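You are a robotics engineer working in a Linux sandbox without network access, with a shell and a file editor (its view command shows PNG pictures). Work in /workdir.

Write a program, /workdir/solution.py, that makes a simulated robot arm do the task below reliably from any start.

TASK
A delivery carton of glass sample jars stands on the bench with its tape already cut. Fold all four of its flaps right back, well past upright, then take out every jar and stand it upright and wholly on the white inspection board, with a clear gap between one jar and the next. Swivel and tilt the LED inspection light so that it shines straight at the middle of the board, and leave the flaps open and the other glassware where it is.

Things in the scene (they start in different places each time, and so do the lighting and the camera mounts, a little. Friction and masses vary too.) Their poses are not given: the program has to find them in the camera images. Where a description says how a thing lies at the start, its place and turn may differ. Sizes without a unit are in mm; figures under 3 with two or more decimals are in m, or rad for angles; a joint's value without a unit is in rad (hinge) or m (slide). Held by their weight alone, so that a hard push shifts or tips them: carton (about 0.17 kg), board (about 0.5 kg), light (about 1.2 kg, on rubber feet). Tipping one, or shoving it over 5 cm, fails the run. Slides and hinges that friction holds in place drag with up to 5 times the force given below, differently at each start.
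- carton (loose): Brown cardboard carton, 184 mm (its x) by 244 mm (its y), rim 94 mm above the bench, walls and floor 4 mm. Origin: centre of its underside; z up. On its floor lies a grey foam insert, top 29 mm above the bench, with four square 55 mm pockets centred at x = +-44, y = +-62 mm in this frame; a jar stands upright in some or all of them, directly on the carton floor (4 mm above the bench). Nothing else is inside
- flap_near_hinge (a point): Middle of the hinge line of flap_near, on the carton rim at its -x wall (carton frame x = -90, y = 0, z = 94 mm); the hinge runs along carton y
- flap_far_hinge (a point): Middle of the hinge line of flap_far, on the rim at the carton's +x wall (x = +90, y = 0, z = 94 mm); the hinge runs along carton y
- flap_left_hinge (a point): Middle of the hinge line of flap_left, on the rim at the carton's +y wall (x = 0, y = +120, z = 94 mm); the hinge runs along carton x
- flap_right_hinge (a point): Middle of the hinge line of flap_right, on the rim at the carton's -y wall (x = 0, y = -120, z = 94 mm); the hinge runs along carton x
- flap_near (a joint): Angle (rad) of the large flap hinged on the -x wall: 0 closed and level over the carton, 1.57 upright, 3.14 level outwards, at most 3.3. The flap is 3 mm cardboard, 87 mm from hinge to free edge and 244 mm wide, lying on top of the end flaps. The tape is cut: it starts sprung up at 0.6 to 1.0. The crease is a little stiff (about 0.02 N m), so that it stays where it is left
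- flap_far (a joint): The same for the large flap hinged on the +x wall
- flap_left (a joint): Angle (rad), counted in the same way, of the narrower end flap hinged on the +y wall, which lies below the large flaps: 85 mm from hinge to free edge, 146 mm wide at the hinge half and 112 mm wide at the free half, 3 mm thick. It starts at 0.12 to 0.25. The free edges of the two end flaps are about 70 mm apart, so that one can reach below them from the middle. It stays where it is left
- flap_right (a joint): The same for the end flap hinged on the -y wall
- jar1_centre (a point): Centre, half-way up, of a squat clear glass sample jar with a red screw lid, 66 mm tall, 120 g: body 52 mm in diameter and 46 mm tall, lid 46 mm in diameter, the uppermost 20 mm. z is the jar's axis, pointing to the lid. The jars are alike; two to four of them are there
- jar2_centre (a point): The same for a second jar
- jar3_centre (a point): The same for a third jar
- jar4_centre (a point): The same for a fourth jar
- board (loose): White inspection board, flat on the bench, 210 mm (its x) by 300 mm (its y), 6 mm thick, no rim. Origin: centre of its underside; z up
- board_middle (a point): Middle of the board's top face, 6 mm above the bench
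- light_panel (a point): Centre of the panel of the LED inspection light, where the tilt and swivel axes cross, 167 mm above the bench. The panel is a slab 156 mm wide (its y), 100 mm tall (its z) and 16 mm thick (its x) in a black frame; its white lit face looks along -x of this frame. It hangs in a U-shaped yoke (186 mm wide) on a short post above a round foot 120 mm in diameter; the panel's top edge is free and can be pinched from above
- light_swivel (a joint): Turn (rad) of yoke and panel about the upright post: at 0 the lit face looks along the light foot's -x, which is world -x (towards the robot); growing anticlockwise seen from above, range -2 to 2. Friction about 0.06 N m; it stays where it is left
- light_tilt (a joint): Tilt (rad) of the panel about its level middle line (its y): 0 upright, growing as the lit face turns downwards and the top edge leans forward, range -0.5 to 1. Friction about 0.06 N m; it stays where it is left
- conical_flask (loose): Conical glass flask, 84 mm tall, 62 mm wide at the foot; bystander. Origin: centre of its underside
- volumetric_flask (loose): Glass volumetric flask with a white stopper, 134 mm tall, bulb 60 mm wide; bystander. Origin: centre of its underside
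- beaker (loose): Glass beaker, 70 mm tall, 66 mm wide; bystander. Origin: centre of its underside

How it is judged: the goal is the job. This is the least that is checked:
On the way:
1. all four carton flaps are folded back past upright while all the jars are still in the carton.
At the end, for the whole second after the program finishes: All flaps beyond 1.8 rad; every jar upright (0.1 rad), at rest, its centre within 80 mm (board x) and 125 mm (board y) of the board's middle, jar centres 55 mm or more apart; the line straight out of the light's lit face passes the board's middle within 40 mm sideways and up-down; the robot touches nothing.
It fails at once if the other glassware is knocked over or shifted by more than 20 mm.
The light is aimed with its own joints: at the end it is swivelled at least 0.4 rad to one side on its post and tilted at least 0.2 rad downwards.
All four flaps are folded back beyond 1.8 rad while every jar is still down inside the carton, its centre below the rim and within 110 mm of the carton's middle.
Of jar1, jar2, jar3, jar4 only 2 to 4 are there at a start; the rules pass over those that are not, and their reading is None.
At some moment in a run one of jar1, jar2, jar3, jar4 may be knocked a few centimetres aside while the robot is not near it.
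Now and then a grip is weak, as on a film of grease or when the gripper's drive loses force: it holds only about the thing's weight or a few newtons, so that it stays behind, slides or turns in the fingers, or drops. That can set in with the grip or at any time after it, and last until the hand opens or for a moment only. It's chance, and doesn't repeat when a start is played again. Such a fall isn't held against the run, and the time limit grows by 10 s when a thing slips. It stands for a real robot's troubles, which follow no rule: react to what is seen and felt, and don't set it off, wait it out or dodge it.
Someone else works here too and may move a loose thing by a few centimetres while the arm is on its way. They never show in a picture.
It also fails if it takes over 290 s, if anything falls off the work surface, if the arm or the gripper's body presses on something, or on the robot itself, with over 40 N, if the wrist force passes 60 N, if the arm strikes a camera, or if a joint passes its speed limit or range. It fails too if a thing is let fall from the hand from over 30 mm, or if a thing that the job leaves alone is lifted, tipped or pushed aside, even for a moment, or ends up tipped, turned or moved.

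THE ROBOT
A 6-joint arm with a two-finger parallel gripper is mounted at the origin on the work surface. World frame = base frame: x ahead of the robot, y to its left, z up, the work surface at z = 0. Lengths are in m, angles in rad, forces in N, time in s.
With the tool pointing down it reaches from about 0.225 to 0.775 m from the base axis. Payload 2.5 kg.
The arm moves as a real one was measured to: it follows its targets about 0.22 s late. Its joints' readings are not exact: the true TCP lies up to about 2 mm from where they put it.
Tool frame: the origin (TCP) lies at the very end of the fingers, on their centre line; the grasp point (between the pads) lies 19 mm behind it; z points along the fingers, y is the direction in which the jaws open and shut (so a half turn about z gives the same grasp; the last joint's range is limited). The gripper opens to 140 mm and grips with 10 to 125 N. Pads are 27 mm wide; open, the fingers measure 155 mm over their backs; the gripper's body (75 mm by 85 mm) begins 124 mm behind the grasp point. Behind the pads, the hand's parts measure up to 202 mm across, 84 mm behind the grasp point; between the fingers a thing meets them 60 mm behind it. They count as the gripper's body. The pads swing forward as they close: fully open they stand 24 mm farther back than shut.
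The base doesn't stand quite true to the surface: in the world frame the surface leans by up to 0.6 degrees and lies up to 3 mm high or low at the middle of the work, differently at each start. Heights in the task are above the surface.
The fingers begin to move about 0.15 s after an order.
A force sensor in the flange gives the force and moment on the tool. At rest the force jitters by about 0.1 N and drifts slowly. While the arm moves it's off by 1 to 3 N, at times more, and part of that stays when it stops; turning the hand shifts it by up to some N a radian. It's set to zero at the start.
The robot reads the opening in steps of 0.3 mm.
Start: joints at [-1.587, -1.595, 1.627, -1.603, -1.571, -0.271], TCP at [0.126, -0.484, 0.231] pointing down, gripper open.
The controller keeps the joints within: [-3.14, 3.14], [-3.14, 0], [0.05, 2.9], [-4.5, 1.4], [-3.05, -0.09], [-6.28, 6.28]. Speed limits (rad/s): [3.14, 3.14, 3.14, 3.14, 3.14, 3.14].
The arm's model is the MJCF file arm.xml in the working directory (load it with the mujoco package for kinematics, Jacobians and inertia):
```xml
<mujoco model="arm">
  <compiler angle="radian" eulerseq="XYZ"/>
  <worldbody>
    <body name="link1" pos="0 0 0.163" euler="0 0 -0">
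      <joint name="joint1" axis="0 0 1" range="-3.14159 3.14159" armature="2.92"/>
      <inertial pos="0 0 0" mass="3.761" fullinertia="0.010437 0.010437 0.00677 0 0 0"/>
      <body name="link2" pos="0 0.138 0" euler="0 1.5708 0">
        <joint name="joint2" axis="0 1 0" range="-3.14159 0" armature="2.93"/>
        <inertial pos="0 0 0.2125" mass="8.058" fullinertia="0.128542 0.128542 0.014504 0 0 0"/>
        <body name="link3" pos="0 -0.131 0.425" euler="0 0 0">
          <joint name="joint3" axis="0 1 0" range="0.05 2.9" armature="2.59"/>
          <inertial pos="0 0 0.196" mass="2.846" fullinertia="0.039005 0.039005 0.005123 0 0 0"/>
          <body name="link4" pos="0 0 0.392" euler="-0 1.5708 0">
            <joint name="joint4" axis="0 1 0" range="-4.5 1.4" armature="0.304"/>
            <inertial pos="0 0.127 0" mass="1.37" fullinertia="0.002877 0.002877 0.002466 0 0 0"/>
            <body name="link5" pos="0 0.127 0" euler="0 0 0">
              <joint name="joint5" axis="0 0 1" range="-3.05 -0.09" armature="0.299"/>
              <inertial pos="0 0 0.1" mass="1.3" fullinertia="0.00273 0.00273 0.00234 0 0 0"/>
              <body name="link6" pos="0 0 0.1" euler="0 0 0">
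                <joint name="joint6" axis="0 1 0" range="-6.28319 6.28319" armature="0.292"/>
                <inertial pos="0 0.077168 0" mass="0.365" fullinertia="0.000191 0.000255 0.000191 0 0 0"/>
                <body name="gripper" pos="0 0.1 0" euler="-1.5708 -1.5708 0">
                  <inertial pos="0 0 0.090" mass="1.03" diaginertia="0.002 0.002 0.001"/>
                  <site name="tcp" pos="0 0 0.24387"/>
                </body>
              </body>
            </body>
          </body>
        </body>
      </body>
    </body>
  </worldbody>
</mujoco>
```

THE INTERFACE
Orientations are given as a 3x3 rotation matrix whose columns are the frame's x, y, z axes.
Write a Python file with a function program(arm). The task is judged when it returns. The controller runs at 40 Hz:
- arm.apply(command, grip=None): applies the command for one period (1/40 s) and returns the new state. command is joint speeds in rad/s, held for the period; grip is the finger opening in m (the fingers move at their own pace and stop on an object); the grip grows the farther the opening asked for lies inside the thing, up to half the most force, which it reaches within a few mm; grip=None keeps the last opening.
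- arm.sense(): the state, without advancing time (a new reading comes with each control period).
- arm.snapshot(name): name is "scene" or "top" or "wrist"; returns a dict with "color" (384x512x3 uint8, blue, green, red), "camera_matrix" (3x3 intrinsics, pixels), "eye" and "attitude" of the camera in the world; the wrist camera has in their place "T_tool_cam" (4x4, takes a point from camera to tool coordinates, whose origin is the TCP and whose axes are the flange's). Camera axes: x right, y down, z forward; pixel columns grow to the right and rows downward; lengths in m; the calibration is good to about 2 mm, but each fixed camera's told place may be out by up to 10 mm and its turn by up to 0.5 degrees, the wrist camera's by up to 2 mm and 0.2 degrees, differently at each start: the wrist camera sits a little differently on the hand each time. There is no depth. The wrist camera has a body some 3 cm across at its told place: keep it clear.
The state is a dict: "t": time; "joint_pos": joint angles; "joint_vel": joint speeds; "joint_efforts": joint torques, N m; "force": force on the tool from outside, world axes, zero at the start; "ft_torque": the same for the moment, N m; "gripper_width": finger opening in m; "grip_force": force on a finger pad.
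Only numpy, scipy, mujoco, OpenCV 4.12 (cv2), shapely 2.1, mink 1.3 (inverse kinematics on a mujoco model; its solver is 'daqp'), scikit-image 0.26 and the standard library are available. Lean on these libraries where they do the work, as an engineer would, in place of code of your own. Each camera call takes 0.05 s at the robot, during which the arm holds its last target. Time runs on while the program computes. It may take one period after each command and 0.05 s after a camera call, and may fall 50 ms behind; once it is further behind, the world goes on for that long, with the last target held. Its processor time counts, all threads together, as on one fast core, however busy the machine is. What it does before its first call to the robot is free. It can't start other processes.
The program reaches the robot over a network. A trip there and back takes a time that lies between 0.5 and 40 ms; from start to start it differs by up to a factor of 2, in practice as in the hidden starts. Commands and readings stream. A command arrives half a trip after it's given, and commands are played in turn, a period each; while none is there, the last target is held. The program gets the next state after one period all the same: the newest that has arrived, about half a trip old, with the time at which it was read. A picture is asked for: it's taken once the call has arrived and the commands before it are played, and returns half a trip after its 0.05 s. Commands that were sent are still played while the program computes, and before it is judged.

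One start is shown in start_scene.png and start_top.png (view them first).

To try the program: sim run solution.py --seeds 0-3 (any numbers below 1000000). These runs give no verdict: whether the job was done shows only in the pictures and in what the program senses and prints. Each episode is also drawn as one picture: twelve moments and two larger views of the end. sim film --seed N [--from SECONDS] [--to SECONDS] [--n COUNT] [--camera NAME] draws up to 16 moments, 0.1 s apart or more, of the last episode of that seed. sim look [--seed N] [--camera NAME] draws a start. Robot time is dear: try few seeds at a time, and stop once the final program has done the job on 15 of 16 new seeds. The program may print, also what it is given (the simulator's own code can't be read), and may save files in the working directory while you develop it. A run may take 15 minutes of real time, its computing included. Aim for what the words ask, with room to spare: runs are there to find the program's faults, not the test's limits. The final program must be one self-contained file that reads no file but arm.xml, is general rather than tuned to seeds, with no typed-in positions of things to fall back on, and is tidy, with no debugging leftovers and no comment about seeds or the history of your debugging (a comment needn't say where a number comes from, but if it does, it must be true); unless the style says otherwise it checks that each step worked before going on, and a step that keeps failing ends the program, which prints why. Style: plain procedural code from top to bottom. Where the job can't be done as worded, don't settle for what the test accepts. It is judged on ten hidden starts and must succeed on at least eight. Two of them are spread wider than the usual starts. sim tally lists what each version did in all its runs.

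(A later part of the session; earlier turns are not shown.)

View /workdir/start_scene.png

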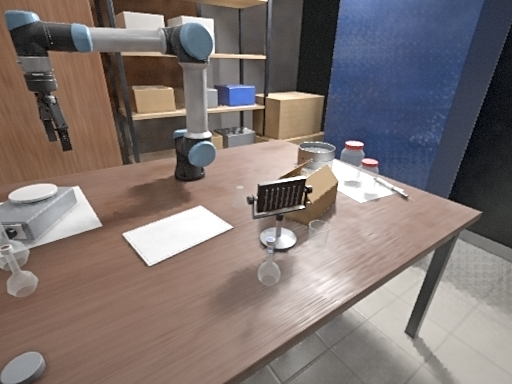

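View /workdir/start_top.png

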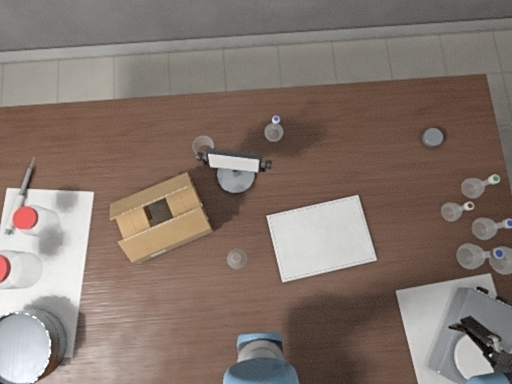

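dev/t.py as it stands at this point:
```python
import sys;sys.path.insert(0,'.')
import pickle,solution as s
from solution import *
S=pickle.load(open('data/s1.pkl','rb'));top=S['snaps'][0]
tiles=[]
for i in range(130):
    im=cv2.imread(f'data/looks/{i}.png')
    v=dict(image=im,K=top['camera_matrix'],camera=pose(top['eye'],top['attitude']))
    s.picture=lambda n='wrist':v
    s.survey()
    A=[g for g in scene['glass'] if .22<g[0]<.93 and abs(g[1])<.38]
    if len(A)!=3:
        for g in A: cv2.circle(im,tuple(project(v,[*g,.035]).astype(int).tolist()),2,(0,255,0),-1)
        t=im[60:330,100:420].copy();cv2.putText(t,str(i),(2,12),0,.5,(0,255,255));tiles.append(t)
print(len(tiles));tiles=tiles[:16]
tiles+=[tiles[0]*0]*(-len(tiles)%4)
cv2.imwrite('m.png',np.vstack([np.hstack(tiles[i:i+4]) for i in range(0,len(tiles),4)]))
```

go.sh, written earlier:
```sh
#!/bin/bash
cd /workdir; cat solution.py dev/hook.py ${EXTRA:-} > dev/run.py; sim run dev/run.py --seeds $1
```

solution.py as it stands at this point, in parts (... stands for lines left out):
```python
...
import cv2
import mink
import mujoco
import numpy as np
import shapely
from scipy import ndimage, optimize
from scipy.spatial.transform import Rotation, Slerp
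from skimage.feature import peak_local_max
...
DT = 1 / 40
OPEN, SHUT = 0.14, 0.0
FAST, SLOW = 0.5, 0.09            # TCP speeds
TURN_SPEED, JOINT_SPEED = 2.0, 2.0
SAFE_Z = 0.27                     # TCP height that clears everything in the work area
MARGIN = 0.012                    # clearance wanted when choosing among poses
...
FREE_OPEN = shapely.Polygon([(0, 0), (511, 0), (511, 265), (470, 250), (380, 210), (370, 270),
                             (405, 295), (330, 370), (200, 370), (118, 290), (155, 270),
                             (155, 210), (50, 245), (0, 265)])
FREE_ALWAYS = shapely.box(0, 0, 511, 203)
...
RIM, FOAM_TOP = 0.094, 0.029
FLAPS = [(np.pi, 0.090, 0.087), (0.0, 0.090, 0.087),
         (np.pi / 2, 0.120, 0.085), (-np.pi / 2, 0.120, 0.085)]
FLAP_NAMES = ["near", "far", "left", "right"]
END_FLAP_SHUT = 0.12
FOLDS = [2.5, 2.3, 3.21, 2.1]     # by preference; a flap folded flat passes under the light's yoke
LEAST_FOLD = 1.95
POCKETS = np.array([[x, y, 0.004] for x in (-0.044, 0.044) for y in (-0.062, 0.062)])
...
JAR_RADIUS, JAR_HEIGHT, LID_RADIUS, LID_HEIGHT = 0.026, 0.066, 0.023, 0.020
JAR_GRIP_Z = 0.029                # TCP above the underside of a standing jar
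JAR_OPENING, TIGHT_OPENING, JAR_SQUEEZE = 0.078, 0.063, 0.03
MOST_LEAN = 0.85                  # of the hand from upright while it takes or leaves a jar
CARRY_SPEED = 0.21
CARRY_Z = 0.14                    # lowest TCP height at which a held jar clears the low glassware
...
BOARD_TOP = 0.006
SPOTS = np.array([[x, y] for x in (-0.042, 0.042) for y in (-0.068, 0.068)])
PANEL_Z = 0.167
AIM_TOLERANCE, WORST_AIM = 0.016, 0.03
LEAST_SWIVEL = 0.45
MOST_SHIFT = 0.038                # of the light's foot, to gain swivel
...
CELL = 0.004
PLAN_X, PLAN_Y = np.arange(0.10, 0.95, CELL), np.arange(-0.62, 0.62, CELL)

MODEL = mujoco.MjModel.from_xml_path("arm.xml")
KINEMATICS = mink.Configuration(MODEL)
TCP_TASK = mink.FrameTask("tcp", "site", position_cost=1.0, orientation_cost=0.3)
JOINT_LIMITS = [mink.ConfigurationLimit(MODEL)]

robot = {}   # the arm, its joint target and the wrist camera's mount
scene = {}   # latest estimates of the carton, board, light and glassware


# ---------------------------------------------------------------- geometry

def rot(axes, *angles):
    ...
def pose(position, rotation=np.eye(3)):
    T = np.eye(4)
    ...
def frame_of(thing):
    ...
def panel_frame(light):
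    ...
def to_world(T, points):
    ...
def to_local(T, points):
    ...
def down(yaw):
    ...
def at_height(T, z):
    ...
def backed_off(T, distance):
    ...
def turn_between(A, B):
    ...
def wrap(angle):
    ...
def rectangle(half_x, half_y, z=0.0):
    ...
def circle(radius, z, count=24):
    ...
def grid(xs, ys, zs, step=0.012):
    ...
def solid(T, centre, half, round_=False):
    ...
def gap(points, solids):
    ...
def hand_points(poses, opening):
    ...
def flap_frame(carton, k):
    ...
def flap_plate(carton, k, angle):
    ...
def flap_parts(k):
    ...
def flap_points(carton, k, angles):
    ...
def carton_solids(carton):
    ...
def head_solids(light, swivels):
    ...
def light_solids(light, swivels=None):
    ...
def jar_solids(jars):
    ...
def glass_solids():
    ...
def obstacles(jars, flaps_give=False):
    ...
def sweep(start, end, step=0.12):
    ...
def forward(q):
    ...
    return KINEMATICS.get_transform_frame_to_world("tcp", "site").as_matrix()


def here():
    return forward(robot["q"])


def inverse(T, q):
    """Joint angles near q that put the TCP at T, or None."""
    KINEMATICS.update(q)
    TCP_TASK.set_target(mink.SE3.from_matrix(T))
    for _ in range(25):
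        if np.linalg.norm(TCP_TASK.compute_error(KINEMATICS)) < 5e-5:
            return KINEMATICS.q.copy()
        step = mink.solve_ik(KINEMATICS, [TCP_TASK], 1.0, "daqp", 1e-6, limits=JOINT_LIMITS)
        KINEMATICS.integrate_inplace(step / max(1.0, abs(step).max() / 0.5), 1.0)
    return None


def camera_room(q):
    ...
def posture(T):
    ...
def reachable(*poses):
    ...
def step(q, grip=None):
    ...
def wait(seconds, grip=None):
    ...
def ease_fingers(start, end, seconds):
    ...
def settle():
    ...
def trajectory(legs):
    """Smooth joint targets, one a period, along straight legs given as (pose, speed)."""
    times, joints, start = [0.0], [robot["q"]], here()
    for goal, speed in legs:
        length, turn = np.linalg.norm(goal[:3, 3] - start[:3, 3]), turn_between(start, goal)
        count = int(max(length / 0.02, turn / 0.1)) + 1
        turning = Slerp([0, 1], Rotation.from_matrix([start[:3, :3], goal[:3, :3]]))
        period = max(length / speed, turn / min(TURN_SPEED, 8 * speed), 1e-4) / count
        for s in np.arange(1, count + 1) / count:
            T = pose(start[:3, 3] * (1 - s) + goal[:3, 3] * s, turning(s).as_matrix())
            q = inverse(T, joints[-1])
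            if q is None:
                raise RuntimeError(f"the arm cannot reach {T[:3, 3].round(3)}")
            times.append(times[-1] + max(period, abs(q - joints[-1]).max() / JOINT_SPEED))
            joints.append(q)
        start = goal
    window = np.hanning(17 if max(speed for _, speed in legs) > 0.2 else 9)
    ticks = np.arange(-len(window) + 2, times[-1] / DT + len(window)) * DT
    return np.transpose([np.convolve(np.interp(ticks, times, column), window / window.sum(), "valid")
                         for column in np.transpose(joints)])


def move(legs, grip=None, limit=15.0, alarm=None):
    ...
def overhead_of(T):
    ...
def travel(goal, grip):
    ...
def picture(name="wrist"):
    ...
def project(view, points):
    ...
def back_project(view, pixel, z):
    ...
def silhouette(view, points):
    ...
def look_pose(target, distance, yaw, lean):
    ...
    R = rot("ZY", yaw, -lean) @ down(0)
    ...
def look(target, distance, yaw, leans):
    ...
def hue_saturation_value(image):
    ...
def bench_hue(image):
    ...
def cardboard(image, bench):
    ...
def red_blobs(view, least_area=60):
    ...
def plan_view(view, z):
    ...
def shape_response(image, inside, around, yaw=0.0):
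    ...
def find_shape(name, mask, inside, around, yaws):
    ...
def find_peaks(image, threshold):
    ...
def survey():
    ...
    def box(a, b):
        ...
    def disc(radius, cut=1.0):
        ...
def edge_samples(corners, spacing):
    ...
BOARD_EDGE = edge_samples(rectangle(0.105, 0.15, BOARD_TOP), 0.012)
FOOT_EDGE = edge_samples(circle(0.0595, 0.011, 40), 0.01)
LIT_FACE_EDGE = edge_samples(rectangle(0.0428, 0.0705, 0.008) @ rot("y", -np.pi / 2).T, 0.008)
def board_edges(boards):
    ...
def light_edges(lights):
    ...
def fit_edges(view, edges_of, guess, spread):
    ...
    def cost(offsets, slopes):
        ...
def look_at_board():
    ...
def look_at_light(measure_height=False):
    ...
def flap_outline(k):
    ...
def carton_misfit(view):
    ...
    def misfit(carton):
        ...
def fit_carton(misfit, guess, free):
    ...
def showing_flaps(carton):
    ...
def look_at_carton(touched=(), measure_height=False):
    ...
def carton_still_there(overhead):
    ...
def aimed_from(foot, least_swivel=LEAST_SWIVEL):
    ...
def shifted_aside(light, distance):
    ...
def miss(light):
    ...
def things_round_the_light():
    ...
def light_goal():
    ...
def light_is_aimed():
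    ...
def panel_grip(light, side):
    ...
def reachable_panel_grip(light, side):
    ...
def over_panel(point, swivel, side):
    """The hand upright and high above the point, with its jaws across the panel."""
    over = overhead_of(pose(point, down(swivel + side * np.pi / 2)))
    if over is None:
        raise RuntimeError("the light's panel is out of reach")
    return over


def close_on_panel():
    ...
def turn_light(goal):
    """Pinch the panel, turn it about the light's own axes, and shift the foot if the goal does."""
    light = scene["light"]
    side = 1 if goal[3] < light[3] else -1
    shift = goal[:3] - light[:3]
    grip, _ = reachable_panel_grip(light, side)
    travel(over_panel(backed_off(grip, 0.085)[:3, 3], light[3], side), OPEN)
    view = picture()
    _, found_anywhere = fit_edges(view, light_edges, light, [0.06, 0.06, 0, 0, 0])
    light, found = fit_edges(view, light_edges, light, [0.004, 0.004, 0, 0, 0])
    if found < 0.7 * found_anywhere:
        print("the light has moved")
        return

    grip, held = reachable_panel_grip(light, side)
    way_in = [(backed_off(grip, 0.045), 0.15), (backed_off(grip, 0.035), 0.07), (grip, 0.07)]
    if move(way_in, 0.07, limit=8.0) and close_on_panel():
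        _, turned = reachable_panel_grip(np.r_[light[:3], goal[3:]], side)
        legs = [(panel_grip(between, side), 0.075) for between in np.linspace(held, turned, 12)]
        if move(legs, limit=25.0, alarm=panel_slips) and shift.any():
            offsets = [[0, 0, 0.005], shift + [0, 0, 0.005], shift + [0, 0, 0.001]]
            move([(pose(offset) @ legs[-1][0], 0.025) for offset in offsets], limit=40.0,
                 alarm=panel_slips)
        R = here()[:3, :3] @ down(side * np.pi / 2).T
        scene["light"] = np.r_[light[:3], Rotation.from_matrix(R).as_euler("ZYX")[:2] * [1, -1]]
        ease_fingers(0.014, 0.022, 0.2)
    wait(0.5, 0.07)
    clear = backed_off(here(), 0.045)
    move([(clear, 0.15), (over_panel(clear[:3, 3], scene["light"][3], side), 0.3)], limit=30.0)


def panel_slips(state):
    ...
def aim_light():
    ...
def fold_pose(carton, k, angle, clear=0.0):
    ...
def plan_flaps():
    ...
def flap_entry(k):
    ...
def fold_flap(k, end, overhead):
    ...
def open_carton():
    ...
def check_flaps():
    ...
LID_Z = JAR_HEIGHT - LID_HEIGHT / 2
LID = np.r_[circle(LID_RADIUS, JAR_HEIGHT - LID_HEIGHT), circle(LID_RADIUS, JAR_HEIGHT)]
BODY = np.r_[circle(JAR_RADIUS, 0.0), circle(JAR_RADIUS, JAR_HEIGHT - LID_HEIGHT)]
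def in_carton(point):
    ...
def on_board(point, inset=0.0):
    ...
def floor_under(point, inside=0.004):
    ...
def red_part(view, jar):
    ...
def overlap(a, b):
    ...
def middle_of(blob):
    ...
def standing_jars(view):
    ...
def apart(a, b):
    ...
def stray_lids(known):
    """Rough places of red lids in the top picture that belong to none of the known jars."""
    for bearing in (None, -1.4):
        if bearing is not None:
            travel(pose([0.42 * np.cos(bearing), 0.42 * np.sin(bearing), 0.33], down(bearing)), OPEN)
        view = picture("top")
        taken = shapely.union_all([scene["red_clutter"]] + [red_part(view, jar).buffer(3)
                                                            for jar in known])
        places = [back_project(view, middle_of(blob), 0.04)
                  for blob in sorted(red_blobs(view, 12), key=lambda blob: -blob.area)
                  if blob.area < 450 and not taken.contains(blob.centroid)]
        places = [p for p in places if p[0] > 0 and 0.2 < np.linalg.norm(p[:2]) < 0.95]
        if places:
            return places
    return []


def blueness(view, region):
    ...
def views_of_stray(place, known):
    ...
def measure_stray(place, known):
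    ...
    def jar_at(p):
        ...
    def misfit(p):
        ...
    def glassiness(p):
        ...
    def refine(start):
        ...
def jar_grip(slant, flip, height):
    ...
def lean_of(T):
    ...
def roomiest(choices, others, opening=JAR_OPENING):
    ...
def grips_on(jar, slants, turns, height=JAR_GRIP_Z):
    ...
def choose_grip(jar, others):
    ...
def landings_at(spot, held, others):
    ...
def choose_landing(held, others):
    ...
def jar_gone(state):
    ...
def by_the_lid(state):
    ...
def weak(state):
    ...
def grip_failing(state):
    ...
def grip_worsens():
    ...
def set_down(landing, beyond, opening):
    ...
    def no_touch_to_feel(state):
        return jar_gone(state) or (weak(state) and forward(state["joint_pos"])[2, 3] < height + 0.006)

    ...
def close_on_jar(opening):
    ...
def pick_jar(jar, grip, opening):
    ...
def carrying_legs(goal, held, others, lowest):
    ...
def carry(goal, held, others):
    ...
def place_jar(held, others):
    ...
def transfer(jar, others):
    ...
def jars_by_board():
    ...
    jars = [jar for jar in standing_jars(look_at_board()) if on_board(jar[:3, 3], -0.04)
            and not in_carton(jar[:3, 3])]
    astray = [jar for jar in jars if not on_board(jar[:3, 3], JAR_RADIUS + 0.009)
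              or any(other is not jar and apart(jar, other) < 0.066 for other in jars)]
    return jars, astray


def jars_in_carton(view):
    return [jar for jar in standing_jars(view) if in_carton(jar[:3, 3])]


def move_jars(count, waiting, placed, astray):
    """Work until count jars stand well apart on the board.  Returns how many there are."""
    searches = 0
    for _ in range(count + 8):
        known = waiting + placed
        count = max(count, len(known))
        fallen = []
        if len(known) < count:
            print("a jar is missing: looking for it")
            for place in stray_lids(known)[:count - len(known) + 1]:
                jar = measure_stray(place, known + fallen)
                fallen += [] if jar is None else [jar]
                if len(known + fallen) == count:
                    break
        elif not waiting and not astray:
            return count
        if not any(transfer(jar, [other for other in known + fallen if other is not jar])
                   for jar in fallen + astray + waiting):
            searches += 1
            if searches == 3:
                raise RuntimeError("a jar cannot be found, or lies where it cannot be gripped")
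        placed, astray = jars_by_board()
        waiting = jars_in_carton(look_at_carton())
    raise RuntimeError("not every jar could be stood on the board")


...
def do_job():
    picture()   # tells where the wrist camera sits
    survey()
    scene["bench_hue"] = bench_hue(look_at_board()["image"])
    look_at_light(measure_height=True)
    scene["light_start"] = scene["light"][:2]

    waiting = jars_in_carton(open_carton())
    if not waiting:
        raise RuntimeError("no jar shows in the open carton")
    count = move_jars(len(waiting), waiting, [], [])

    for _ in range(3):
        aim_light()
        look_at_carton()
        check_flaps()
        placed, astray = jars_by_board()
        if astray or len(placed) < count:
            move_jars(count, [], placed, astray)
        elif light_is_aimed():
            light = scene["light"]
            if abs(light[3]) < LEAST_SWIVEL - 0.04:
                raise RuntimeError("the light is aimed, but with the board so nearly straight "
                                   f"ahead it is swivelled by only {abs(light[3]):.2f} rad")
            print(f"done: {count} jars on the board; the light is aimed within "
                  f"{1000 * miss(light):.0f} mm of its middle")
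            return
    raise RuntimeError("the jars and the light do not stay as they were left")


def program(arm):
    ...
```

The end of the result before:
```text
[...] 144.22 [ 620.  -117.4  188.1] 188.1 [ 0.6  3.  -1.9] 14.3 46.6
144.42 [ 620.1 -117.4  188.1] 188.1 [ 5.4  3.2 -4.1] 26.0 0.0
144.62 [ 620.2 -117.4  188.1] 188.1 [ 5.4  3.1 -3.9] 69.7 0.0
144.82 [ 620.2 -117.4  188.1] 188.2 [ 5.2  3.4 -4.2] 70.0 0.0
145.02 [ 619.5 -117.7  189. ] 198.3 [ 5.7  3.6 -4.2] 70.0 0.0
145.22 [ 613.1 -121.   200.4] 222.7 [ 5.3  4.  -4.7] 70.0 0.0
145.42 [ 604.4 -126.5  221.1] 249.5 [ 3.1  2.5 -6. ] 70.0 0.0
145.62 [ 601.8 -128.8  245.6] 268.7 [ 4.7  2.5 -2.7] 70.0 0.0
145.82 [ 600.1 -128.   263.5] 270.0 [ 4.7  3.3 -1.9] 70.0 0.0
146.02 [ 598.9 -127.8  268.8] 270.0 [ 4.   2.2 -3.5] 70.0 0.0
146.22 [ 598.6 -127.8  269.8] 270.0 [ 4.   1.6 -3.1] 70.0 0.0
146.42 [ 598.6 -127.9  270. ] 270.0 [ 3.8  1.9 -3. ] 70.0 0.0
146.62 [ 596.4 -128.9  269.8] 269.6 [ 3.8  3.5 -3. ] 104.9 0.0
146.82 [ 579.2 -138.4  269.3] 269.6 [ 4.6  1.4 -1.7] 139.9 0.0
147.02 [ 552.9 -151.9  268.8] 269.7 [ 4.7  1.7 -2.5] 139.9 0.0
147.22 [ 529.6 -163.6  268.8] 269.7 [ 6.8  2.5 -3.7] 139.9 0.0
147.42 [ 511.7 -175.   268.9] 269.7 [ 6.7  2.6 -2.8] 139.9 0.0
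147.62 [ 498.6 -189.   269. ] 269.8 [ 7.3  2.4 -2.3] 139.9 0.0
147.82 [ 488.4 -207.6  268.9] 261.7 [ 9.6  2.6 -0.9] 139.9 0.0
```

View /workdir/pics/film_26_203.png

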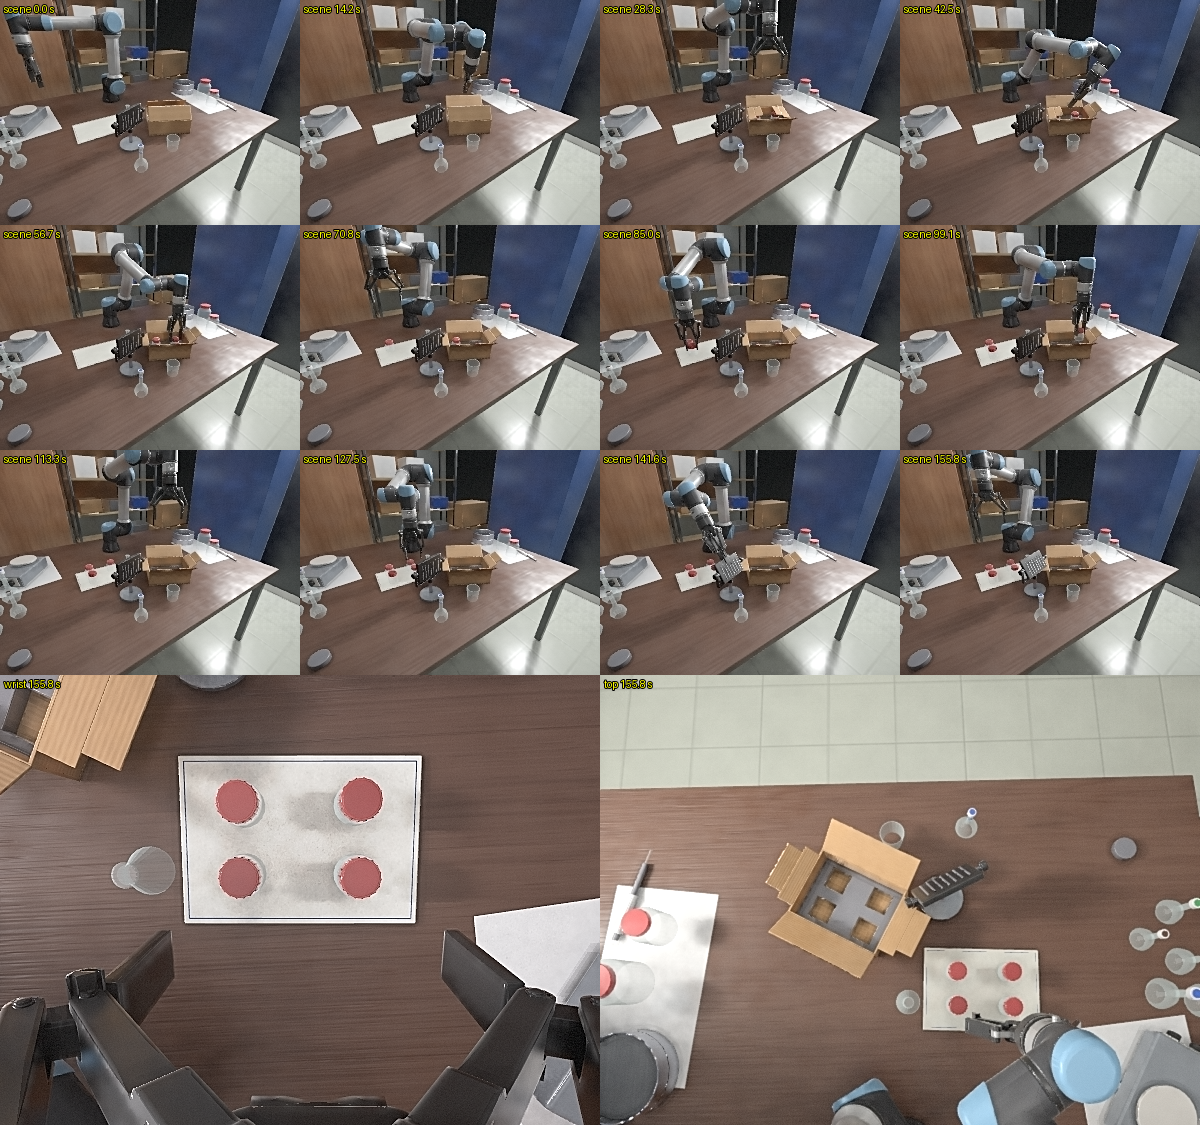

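```bash
cd /workdir && python - <<'E'
s=open('solution.py').read()
a="(weak(state) and forward(state[\"joint_pos\"])[2, 3] < height + 0.006)"
assert a in s
s=s.replace(a,"(weak(state) and forward(state[\"joint_pos\"])[2, 3] < height)")
open('solution.py','w').write(s)
E
cat > dev/astray.py <<'E'

# development only: put two jars down badly, to exercise the re-placing
_k=[0];_place=place_jar;_choose=choose_landing
def place_jar(held,others):
    _k[0]+=1
    return _place(held,others)
def choose_landing(held,others):
    B=frame_of(scene['board'])
    if _k[0]==1: xy=[0.082,0.09]
    elif _k[0]==3:
        o=[j for j in others if on_board(j[:3,3])][0];p=to_local(B,o[:3,3])[:2];xy=p-[np.sign(p[0])*0.056,0]
    else: return _choose(held,others)
    return roomiest(landings_at(pose(to_world(B,[*xy,BOARD_TOP])),held,others),others)[0]
E
EXTRA=dev/astray.py dev/go.sh 27 2>&1 | grep -v -E "fold_flap|np.True_" | awk '!(/look_at_carton/ && p){print} {p=/look_at_carton/}'
```

```bash
cd /workdir && cat > dev/t.py <<'E'
import sys;sys.path.insert(0,'.')
import pickle,glob,os,copy,solution as s
from solution import *
np.set_printoptions(precision=1,suppress=True,linewidth=200)
rng=np.random.default_rng(0);res={d:[] for d in (0,.008,.016,.03)}
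for f in sorted(glob.glob('data/run_*.pkl'),key=os.path.getmtime)[-10:]:
    V=pickle.load(open(f,'rb'))['views']
    for i,v in enumerate(V):
        if v['who']!='carton_still_there':continue
        over=[u for u in V[:i] if u['who']=='look_at_carton'][-1]
        for d in res:
            scene.clear();scene.update(copy.deepcopy(v['scene']));true=scene['carton'].copy()
            a=rng.uniform(0,6.3);sh=np.r_[d*np.cos(a),d*np.sin(a),0];scene['carton'][:3]+=sh
            o=dict(over,camera=pose(sh)@over['camera']);s.picture=lambda:v
            ok=carton_still_there(o);res[d].append((ok,1000*np.linalg.norm(scene['carton'][:2]-true[:2])))
for d,r in res.items():
    r=np.array(r);print(d,len(r),'accepted',r[:,0].sum(),np.sort(r[r[:,0]>0,1]))
E
python dev/t.py
```

```text
seed 27: ran (170.57 s, 10.66 s of it while the program computed)
  peaks (forces smoothed over 0.04 s; joint_speed as a share of its limit): {'wrist_N': 20.4, 'joint_speed': 0.63}; upsets: ['board was moved 32 mm at 75.7 s']
  printed:
       4.5 look_at_board [ 0.415  0.343  0.    -0.233]
       6.4 look_at_light (array([0.71 , 0.084, 0.003, 0.28 , 0.085]), array([-0.719,  0.396]))
       8.1 look_at_carton [ 0.539 -0.11   0.002  0.055  0.779  0.856  0.12   0.12 ]
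      19.0 turning the light's head out of the flaps' way
      20.6 look_at_light (array([0.711, 0.085, 0.003, 0.28 , 0.085]), array([-0.716,  0.396]))
      22.7 fit_edges 0.27
      22.8 fit_edges 0.27
      30.8 look_at_light (array([0.712, 0.086, 0.003, 0.48 , 0.09 ]), array([-0.713,  0.396]))
      32.3 look_at_carton [ 0.539 -0.11   0.003  0.054  2.455  0.848  0.12   0.12 ]
      68.4 flaps folded back to [2.45 3.2  2.43 2.48]
      68.5 choose_grip (array([ 0.493, -0.046,  0.035]), array([0.   , 0.   , 0.078]))
      77.5 the board has moved
      83.5 set_down [0.489 0.431 0.035]
      86.5 jars_by_board ([array([0.084, 0.093])], 1)
      88.8 look_at_carton [ 0.54  -0.105  0.002  0.053  2.429  3.202  2.422  2.485]
      88.8 choose_grip (array([0.492, 0.432, 0.035]), array([0.   , 0.   , 0.078]))
      94.7 move ('STOP', array([0.489, 0.429, 0.041]), np.False_)
      97.8 fit_edges 0.65
     104.0 set_down [0.363 0.436 0.035]
     106.8 jars_by_board ([array([-0.041,  0.068])], 0)
     109.2 look_at_carton [ 0.54  -0.105  0.002  0.053  2.428  3.202  2.418  2.477]
     109.2 choose_grip (array([ 0.5  , -0.17 ,  0.035]), array([0.   , 0.   , 0.078]))
     125.2 set_down [0.418 0.424 0.035]
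     127.7 jars_by_board ([array([-0.041,  0.069]), array([0.015, 0.069])], 2)
     130.0 look_at_carton [ 0.54  -0.105  0.002  0.053  2.432  3.201  2.425  2.491]
     130.0 choose_grip (array([0.363, 0.437, 0.035]), array([0.   , 0.   , 0.078]))
     135.1 the grip on the jar is poor: gripping again
     139.6 fit_edges 0.48
     146.2 set_down [0.331 0.304 0.035]
     149.1 jars_by_board ([array([-0.04, -0.07]), array([0.014, 0.069])], 0)
     151.4 look_at_carton [ 0.54  -0.105  0.002  0.053  2.432  3.205  2.428  2.487]
     152.9 look_at_light (array([0.711, 0.086, 0.003, 0.479, 0.086]), array([-0.704,  0.368]))
     154.9 fit_edges 0.29
     155.0 fit_edges 0.29
     164.8 look_at_light (array([ 0.708,  0.087,  0.003, -0.715,  0.365]), array([-0.708,  0.371]))
     167.1 look_at_carton [ 0.54  -0.105  0.002  0.054  2.452  3.2    2.431  2.475]
     169.3 jars_by_board ([array([-0.04, -0.07]), array([0.014, 0.069])], 0)
     169.3 done: 2 jars on the board; the light is aimed within 4 mm of its middle
     169.3 grip dips at [ 94.225 135.058]
     169.3 saved data/run_536_-115.pkl
seed 27 drawn, picture: /workdir/pics/film_27_27.png
1 run
```

```text
0 40 accepted 40.0 [0.2 0.3 0.3 0.6 0.6 0.6 0.6 0.7 0.7 0.7 0.8 0.8 0.9 0.9 1.  1.  1.  1.  1.1 1.2 1.2 1.3 1.5 1.5 1.6 1.6 1.6 1.7 1.7 1.7 1.8 2.  2.1 2.2 2.2 2.3 2.3 3.4 3.4 4.1]
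0.008 40 accepted 32.0 [0.9 1.6 2.4 2.5 3.3 3.6 3.6 3.6 3.9 4.  4.  4.1 4.7 5.  5.2 5.3 5.4 5.4 5.5 5.7 5.7 6.  6.  6.2 6.2 6.3 6.5 6.9 7.  7.2 7.3 7.6]
0.016 40 accepted 0.0 []
0.03 40 accepted 0.0 []
```

```bash
cd /workdir && cat > dev/t.py <<'E'
import sys;sys.path.insert(0,'.')
import pickle,glob,os,copy,solution as s
from solution import *
np.set_printoptions(precision=2,suppress=True,linewidth=200)
rng=np.random.default_rng(0);A=[];O=[];L=[]
for f in sorted(glob.glob('data/run_*.pkl'),key=os.path.getmtime):
    V=pickle.load(open(f,'rb'))['views']
    for i,v in enumerate(V):
        scene.clear();scene.update(copy.deepcopy(v['scene']))
        if v['who']=='look_at_carton' and min(scene['carton'][4:])>1.9:
            J=jars_in_carton(v)
            for b in red_blobs(v):
                if in_carton(back_project(v,middle_of(b),LID_Z)):
                    o=max([overlap(b,red_part(v,j)) for j in J],default=0)
                    if o>.5: A.append(b.area);O.append(o)
                    else: print(f,round(v['t']),'extra blob',b.area)
        if v['who']=='turn_light':
            for d in (0,.012,.025):
                a=rng.uniform(0,6.3);l=scene['light']+[d*np.cos(a),d*np.sin(a),0,0,0]
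                _,any_=fit_edges(v,light_edges,l,[.06,.06,0,0,0]);_,fo=fit_edges(v,light_edges,l,[.004,.004,0,0,0]);L.append(fo/any_)
print(len(A),np.percentile(A,[0,50,100]),np.percentile(O,[0,5,50,100]));print(np.reshape(L,(-1,3)))
E
python dev/t.py
```

```text
75 [ 846.21  921.16 1018.29] [0.9  0.91 0.94 0.96]
[[1.   0.29 0.14]
 [1.   0.08 0.24]
 [1.   0.48 0.06]
 [1.   0.73 0.15]
 [1.   0.05 0.11]
 [1.   0.7  0.06]
 [1.   0.23 0.25]
 [1.   0.65 0.09]
 [1.   0.23 0.03]
 [1.   0.9  0.46]
 [1.   0.23 0.27]
 [1.   0.35 0.06]
 [1.   0.11 0.06]]
```

```bash
cd /workdir && python - <<'E'
s=open('solution.py').read()
def rep(a,b):
    global s
    assert s.count(a)==1,a
    s=s.replace(a,b)
rep('''def jars_in_carton(view):
    return [jar for jar in standing_jars(view) if in_carton(jar[:3, 3])]
''','''def jars_in_carton(view):
    """Jars that stand in their pockets, and how many lids show in the carton, upright or not."""
    lids = shapely.union_all([blob.buffer(6) for blob in red_blobs(view, 250)
                              if in_carton(back_project(view, middle_of(blob), LID_Z))])
    standing = [jar for jar in standing_jars(view) if in_carton(jar[:3, 3])]
    return standing, max(len(standing), shapely.get_num_geometries(lids))
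''')
rep('''        known = waiting + placed
        count = max(count, len(known))
''','''        known = waiting + placed
''')
rep('''        waiting = jars_in_carton(look_at_carton())
''','''        waiting, left = jars_in_carton(look_at_carton())
        count = max(count, len(placed) + left)
''')
rep('''    waiting = jars_in_carton(open_carton())
    if not waiting:
        raise RuntimeError("no jar shows in the open carton")
    count = move_jars(len(waiting), waiting, [], [])
''','''    waiting, count = jars_in_carton(open_carton())
    if not count:
        raise RuntimeError("no jar shows in the open carton")
    count = move_jars(count, waiting, [], [])
''')
rep("if found < 0.7 * found_anywhere:","if found < 0.85 * found_anywhere:")
rep('''def inverse(T, q):''','''def inverse(T, q):''')
rep('''        step = mink.solve_ik(KINEMATICS, [TCP_TASK], 1.0, "daqp", 1e-6, limits=JOINT_LIMITS)
        KINEMATICS.integrate_inplace(step / max(1.0, abs(step).max() / 0.5), 1.0)
''','''        change = mink.solve_ik(KINEMATICS, [TCP_TASK], 1.0, "daqp", 1e-6, limits=JOINT_LIMITS)
        KINEMATICS.integrate_inplace(change / max(1.0, abs(change).max() / 0.5), 1.0)
''')
rep("robot = {}   # the arm, its joint target and the wrist camera's mount","robot = {}   # the arm, its joint target, the camera's mount, whether the last move met a push")
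open('solution.py','w').write(s)
import ast,re
t=ast.parse(s)
names=[n.name for n in t.body if isinstance(n,ast.FunctionDef)]+[x.id for n in t.body if isinstance(n,ast.Assign) for tg in n.targets for x in ast.walk(tg) if isinstance(x,ast.Name)]
print([n for n in names if len(re.findall(r'\b'+n+r'\b',s))<2])
for i,l in enumerate(s.split('\n')):
    if len(l)>100: print(i+1,len(l),l)
import shapely
print(shapely.get_num_geometries(shapely.union_all([])),shapely.get_num_geometries(shapely.union_all([shapely.box(0,0,1,1)])))
E
```

```text
['program']
330 101     return np.transpose([np.convolve(np.interp(ticks, times, column), window / window.sum(), "valid")
516 101     pale = np.clip(1 - saturation / (usual_saturation + 0.02), 0, 0.5) * (value > 0.85 * usual_value)
657 101         view = look(to_world(frame_of(old), [0.035, 0, 0.1]), 0.46, old[3], (0.15, 0.3, 0.45, -0.05))
1010 101             travel(pose([0.42 * np.cos(bearing), 0.42 * np.sin(bearing), 0.33], down(bearing)), OPEN)
1086 101     if misfit(other) < misfit(best) + np.clip(3 * (glassiness(other) - glassiness(best)), -0.1, 0.1):
1127 103         if over is not None and gap(hand_points(np.linspace(hover, over, 4), opening), solids) > 0.003:
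1264 105     if move([(at_height(grip, grip[2, 3] + 0.03), SLOW), (lifted, 0.2)], limit=30.0, alarm=grip_failing):
Traceback (most recent call last):
  File "<stdin>", line 47, in <module>
ImportError: libstdc++.so.6: cannot open shared object file: No such file or directory
```

```bash
cd /workdir && python - <<'E'
s=open('solution.py').read()
def rep(a,b):
    global s
    assert s.count(a)==1,a
    s=s.replace(a,b)
rep('''    ticks = np.arange(-len(window) + 2,''','''    window /= window.sum()
    ticks = np.arange(-len(window) + 2,''')
rep('window / window.sum(), "valid")','window, "valid")')
rep('''    pale = np.clip(1 - saturation / (usual_saturation + 0.02), 0, 0.5) * (value > 0.85 * usual_value)
''','''    pale = np.clip(1 - saturation / (usual_saturation + 0.02), 0, 0.5)
    pale[value < 0.85 * usual_value] = 0
''')
rep('''        view = look(to_world(frame_of(old), [0.035, 0, 0.1]), 0.46, old[3], (0.15, 0.3, 0.45, -0.05))
''','''        target = to_world(frame_of(old), [0.035, 0, 0.1])
        view = look(target, 0.46, old[3], (0.15, 0.3, 0.45, -0.05))
''')
rep('''    for bearing in (None, -1.4):
        if bearing is not None:
            travel(pose([0.42 * np.cos(bearing), 0.42 * np.sin(bearing), 0.33], down(bearing)), OPEN)
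''','''    for arm_aside in (False, True):
        if arm_aside:
            travel(pose([0.07, -0.415, 0.33], down(-1.4)), OPEN)
''')
rep('''    if misfit(other) < misfit(best) + np.clip(3 * (glassiness(other) - glassiness(best)), -0.1, 0.1):
''','''    bluer = np.clip(3 * (glassiness(other) - glassiness(best)), -0.1, 0.1)
    if misfit(other) < misfit(best) + bluer:
''')
rep('''        if over is not None and gap(hand_points(np.linspace(hover, over, 4), opening), solids) > 0.003:
''','''        if over is None:
            continue
        if gap(hand_points(np.linspace(hover, over, 4), opening), solids) > 0.003:
''')
rep('''    if move([(at_height(grip, grip[2, 3] + 0.03), SLOW), (lifted, 0.2)], limit=30.0, alarm=grip_failing):
''','''    way_out = [(at_height(grip, grip[2, 3] + 0.03), SLOW), (lifted, 0.2)]
    if move(way_out, limit=30.0, alarm=grip_failing):
''')
open('solution.py','w').write(s)
E
python -c "
import solution,shapely
print(shapely.get_num_geometries(shapely.union_all([])),shapely.get_num_geometries(shapely.union_all([shapely.box(0,0,1,1)])))"; awk 'length>100' solution.py; sim run solution.py --seeds 300-307
```

```text
0 1
seed 300: stopped at 300.01 s: out of time (300.01 s, 11.23 s of it while the program computed)
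  peaks (forces smoothed over 0.04 s; joint_speed as a share of its limit): {'wrist_N': 20.16, 'joint_speed': 0.63}; upsets: ['board was moved 15 mm at 61.3 s']
  printed:
    flaps folded back to [2.45 2.57 2.32 2.56]
    the board has moved
    a jar is missing: looking for it
    a jar is missing: looking for it
    a jar is missing: looking for it
    a jar is missing: looking for it
    a jar is missing: looking for it
    the jar is not where it was
    a jar is missing: looking for it
    the grip on the jar is poor: gripping again
    the grip on the jar is poor: gripping again
    a jar is missing: looking for it
    a jar is missing: looking for it
    the jar is not where it was
seed 301: stopped at 90.79 s: the force at the wrist passed 60 N (90.79 s, 6.28 s of it while the program computed)
  peaks (forces smoothed over 0.04 s; joint_speed as a share of its limit): {'wrist_N': 62.85, 'joint_speed': 0.63}; upsets: ['board was moved 23 mm at 63.7 s']
  printed:
    flaps folded back to [2.49 2.5  3.22 2.49]
    the grip on the jar is poor: gripping again
    the board has moved
    a jar is missing: looking for it
seed 302: ran (162.39 s, 7.9 s of it while the program computed)
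  peaks (forces smoothed over 0.04 s; joint_speed as a share of its limit): {'wrist_N': 12.86, 'joint_speed': 0.63}; upsets: ['board was moved 35 mm at 62.6 s']
  printed:
    flaps folded back to [2.49 2.56 2.35 2.53]
    the board has moved
    done: 4 jars on the board; the light is aimed within 1 mm of its middle
seed 303: ran (114.05 s, 7.03 s of it while the program computed)
  peaks (forces smoothed over 0.04 s; joint_speed as a share of its limit): {'wrist_N': 14.92, 'joint_speed': 0.63}; upsets: ['jar3 knocked at 59.7 s']
  printed:
    flaps folded back to [2.44 2.47 2.46 2.39]
    done: 2 jars on the board; the light is aimed within 8 mm of its middle
seed 304: ran (116.82 s, 5.99 s of it while the program computed)
  peaks (forces smoothed over 0.04 s; joint_speed as a share of its limit): {'wrist_N': 12.75, 'joint_speed': 0.63}
  printed:
    flaps folded back to [2.43 3.14 2.39 3.13]
    done: 2 jars on the board; the light is aimed within 3 mm of its middle
seed 305: ran (137.11 s, 7.62 s of it while the program computed)
  peaks (forces smoothed over 0.04 s; joint_speed as a share of its limit): {'wrist_N': 19.84, 'joint_speed': 0.63}; upsets: ['board was moved 32 mm at 4.8 s', 'jar1 knocked at 18.7 s']
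  printed:
    flaps folded back to [2.44 2.49 2.54 2.56]
    the board has moved
    done: 3 jars on the board; the light is aimed within 4 mm of its middle
seed 306: ran (158.65 s, 7.84 s of it while the program computed)
  peaks (forces smoothed over 0.04 s; joint_speed as a share of its limit): {'wrist_N': 20.45, 'joint_speed': 0.63}; upsets: ['board was moved 31 mm at 4.3 s']
  printed:
    flaps folded back to [2.52 2.51 3.16 2.51]
    the board has moved
    the grip on the jar is poor: gripping again
    the grip on the jar is poor: gripping again
    done: 4 jars on the board; the light is aimed within 7 mm of its middle
seed 307: ran (137.71 s, 6.35 s of it while the program computed)
  peaks (forces smoothed over 0.04 s; joint_speed as a share of its limit): {'wrist_N': 20.07, 'joint_speed': 0.63}
  printed:
    flaps folded back to [2.46 2.47 2.45 2.46]
    done: 3 jars on the board; the light is aimed within 3 mm of its middle
seed 300 drawn, picture: /workdir/pics/film_35_300.png
seed 301 drawn, picture: /workdir/pics/film_35_301.png
seed 302 drawn, picture: /workdir/pics/film_35_302.png
seed 303 drawn, picture: /workdir/pics/film_35_303.png
seed 304 drawn, picture: /workdir/pics/film_35_304.png
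seed 305 drawn, picture: /workdir/pics/film_35_305.png
seed 306 drawn, picture: /workdir/pics/film_35_306.png
seed 307 drawn, picture: /workdir/pics/film_35_307.png
8 run
```

View /workdir/pics/film_35_300.png

View /workdir/pics/film_35_301.png

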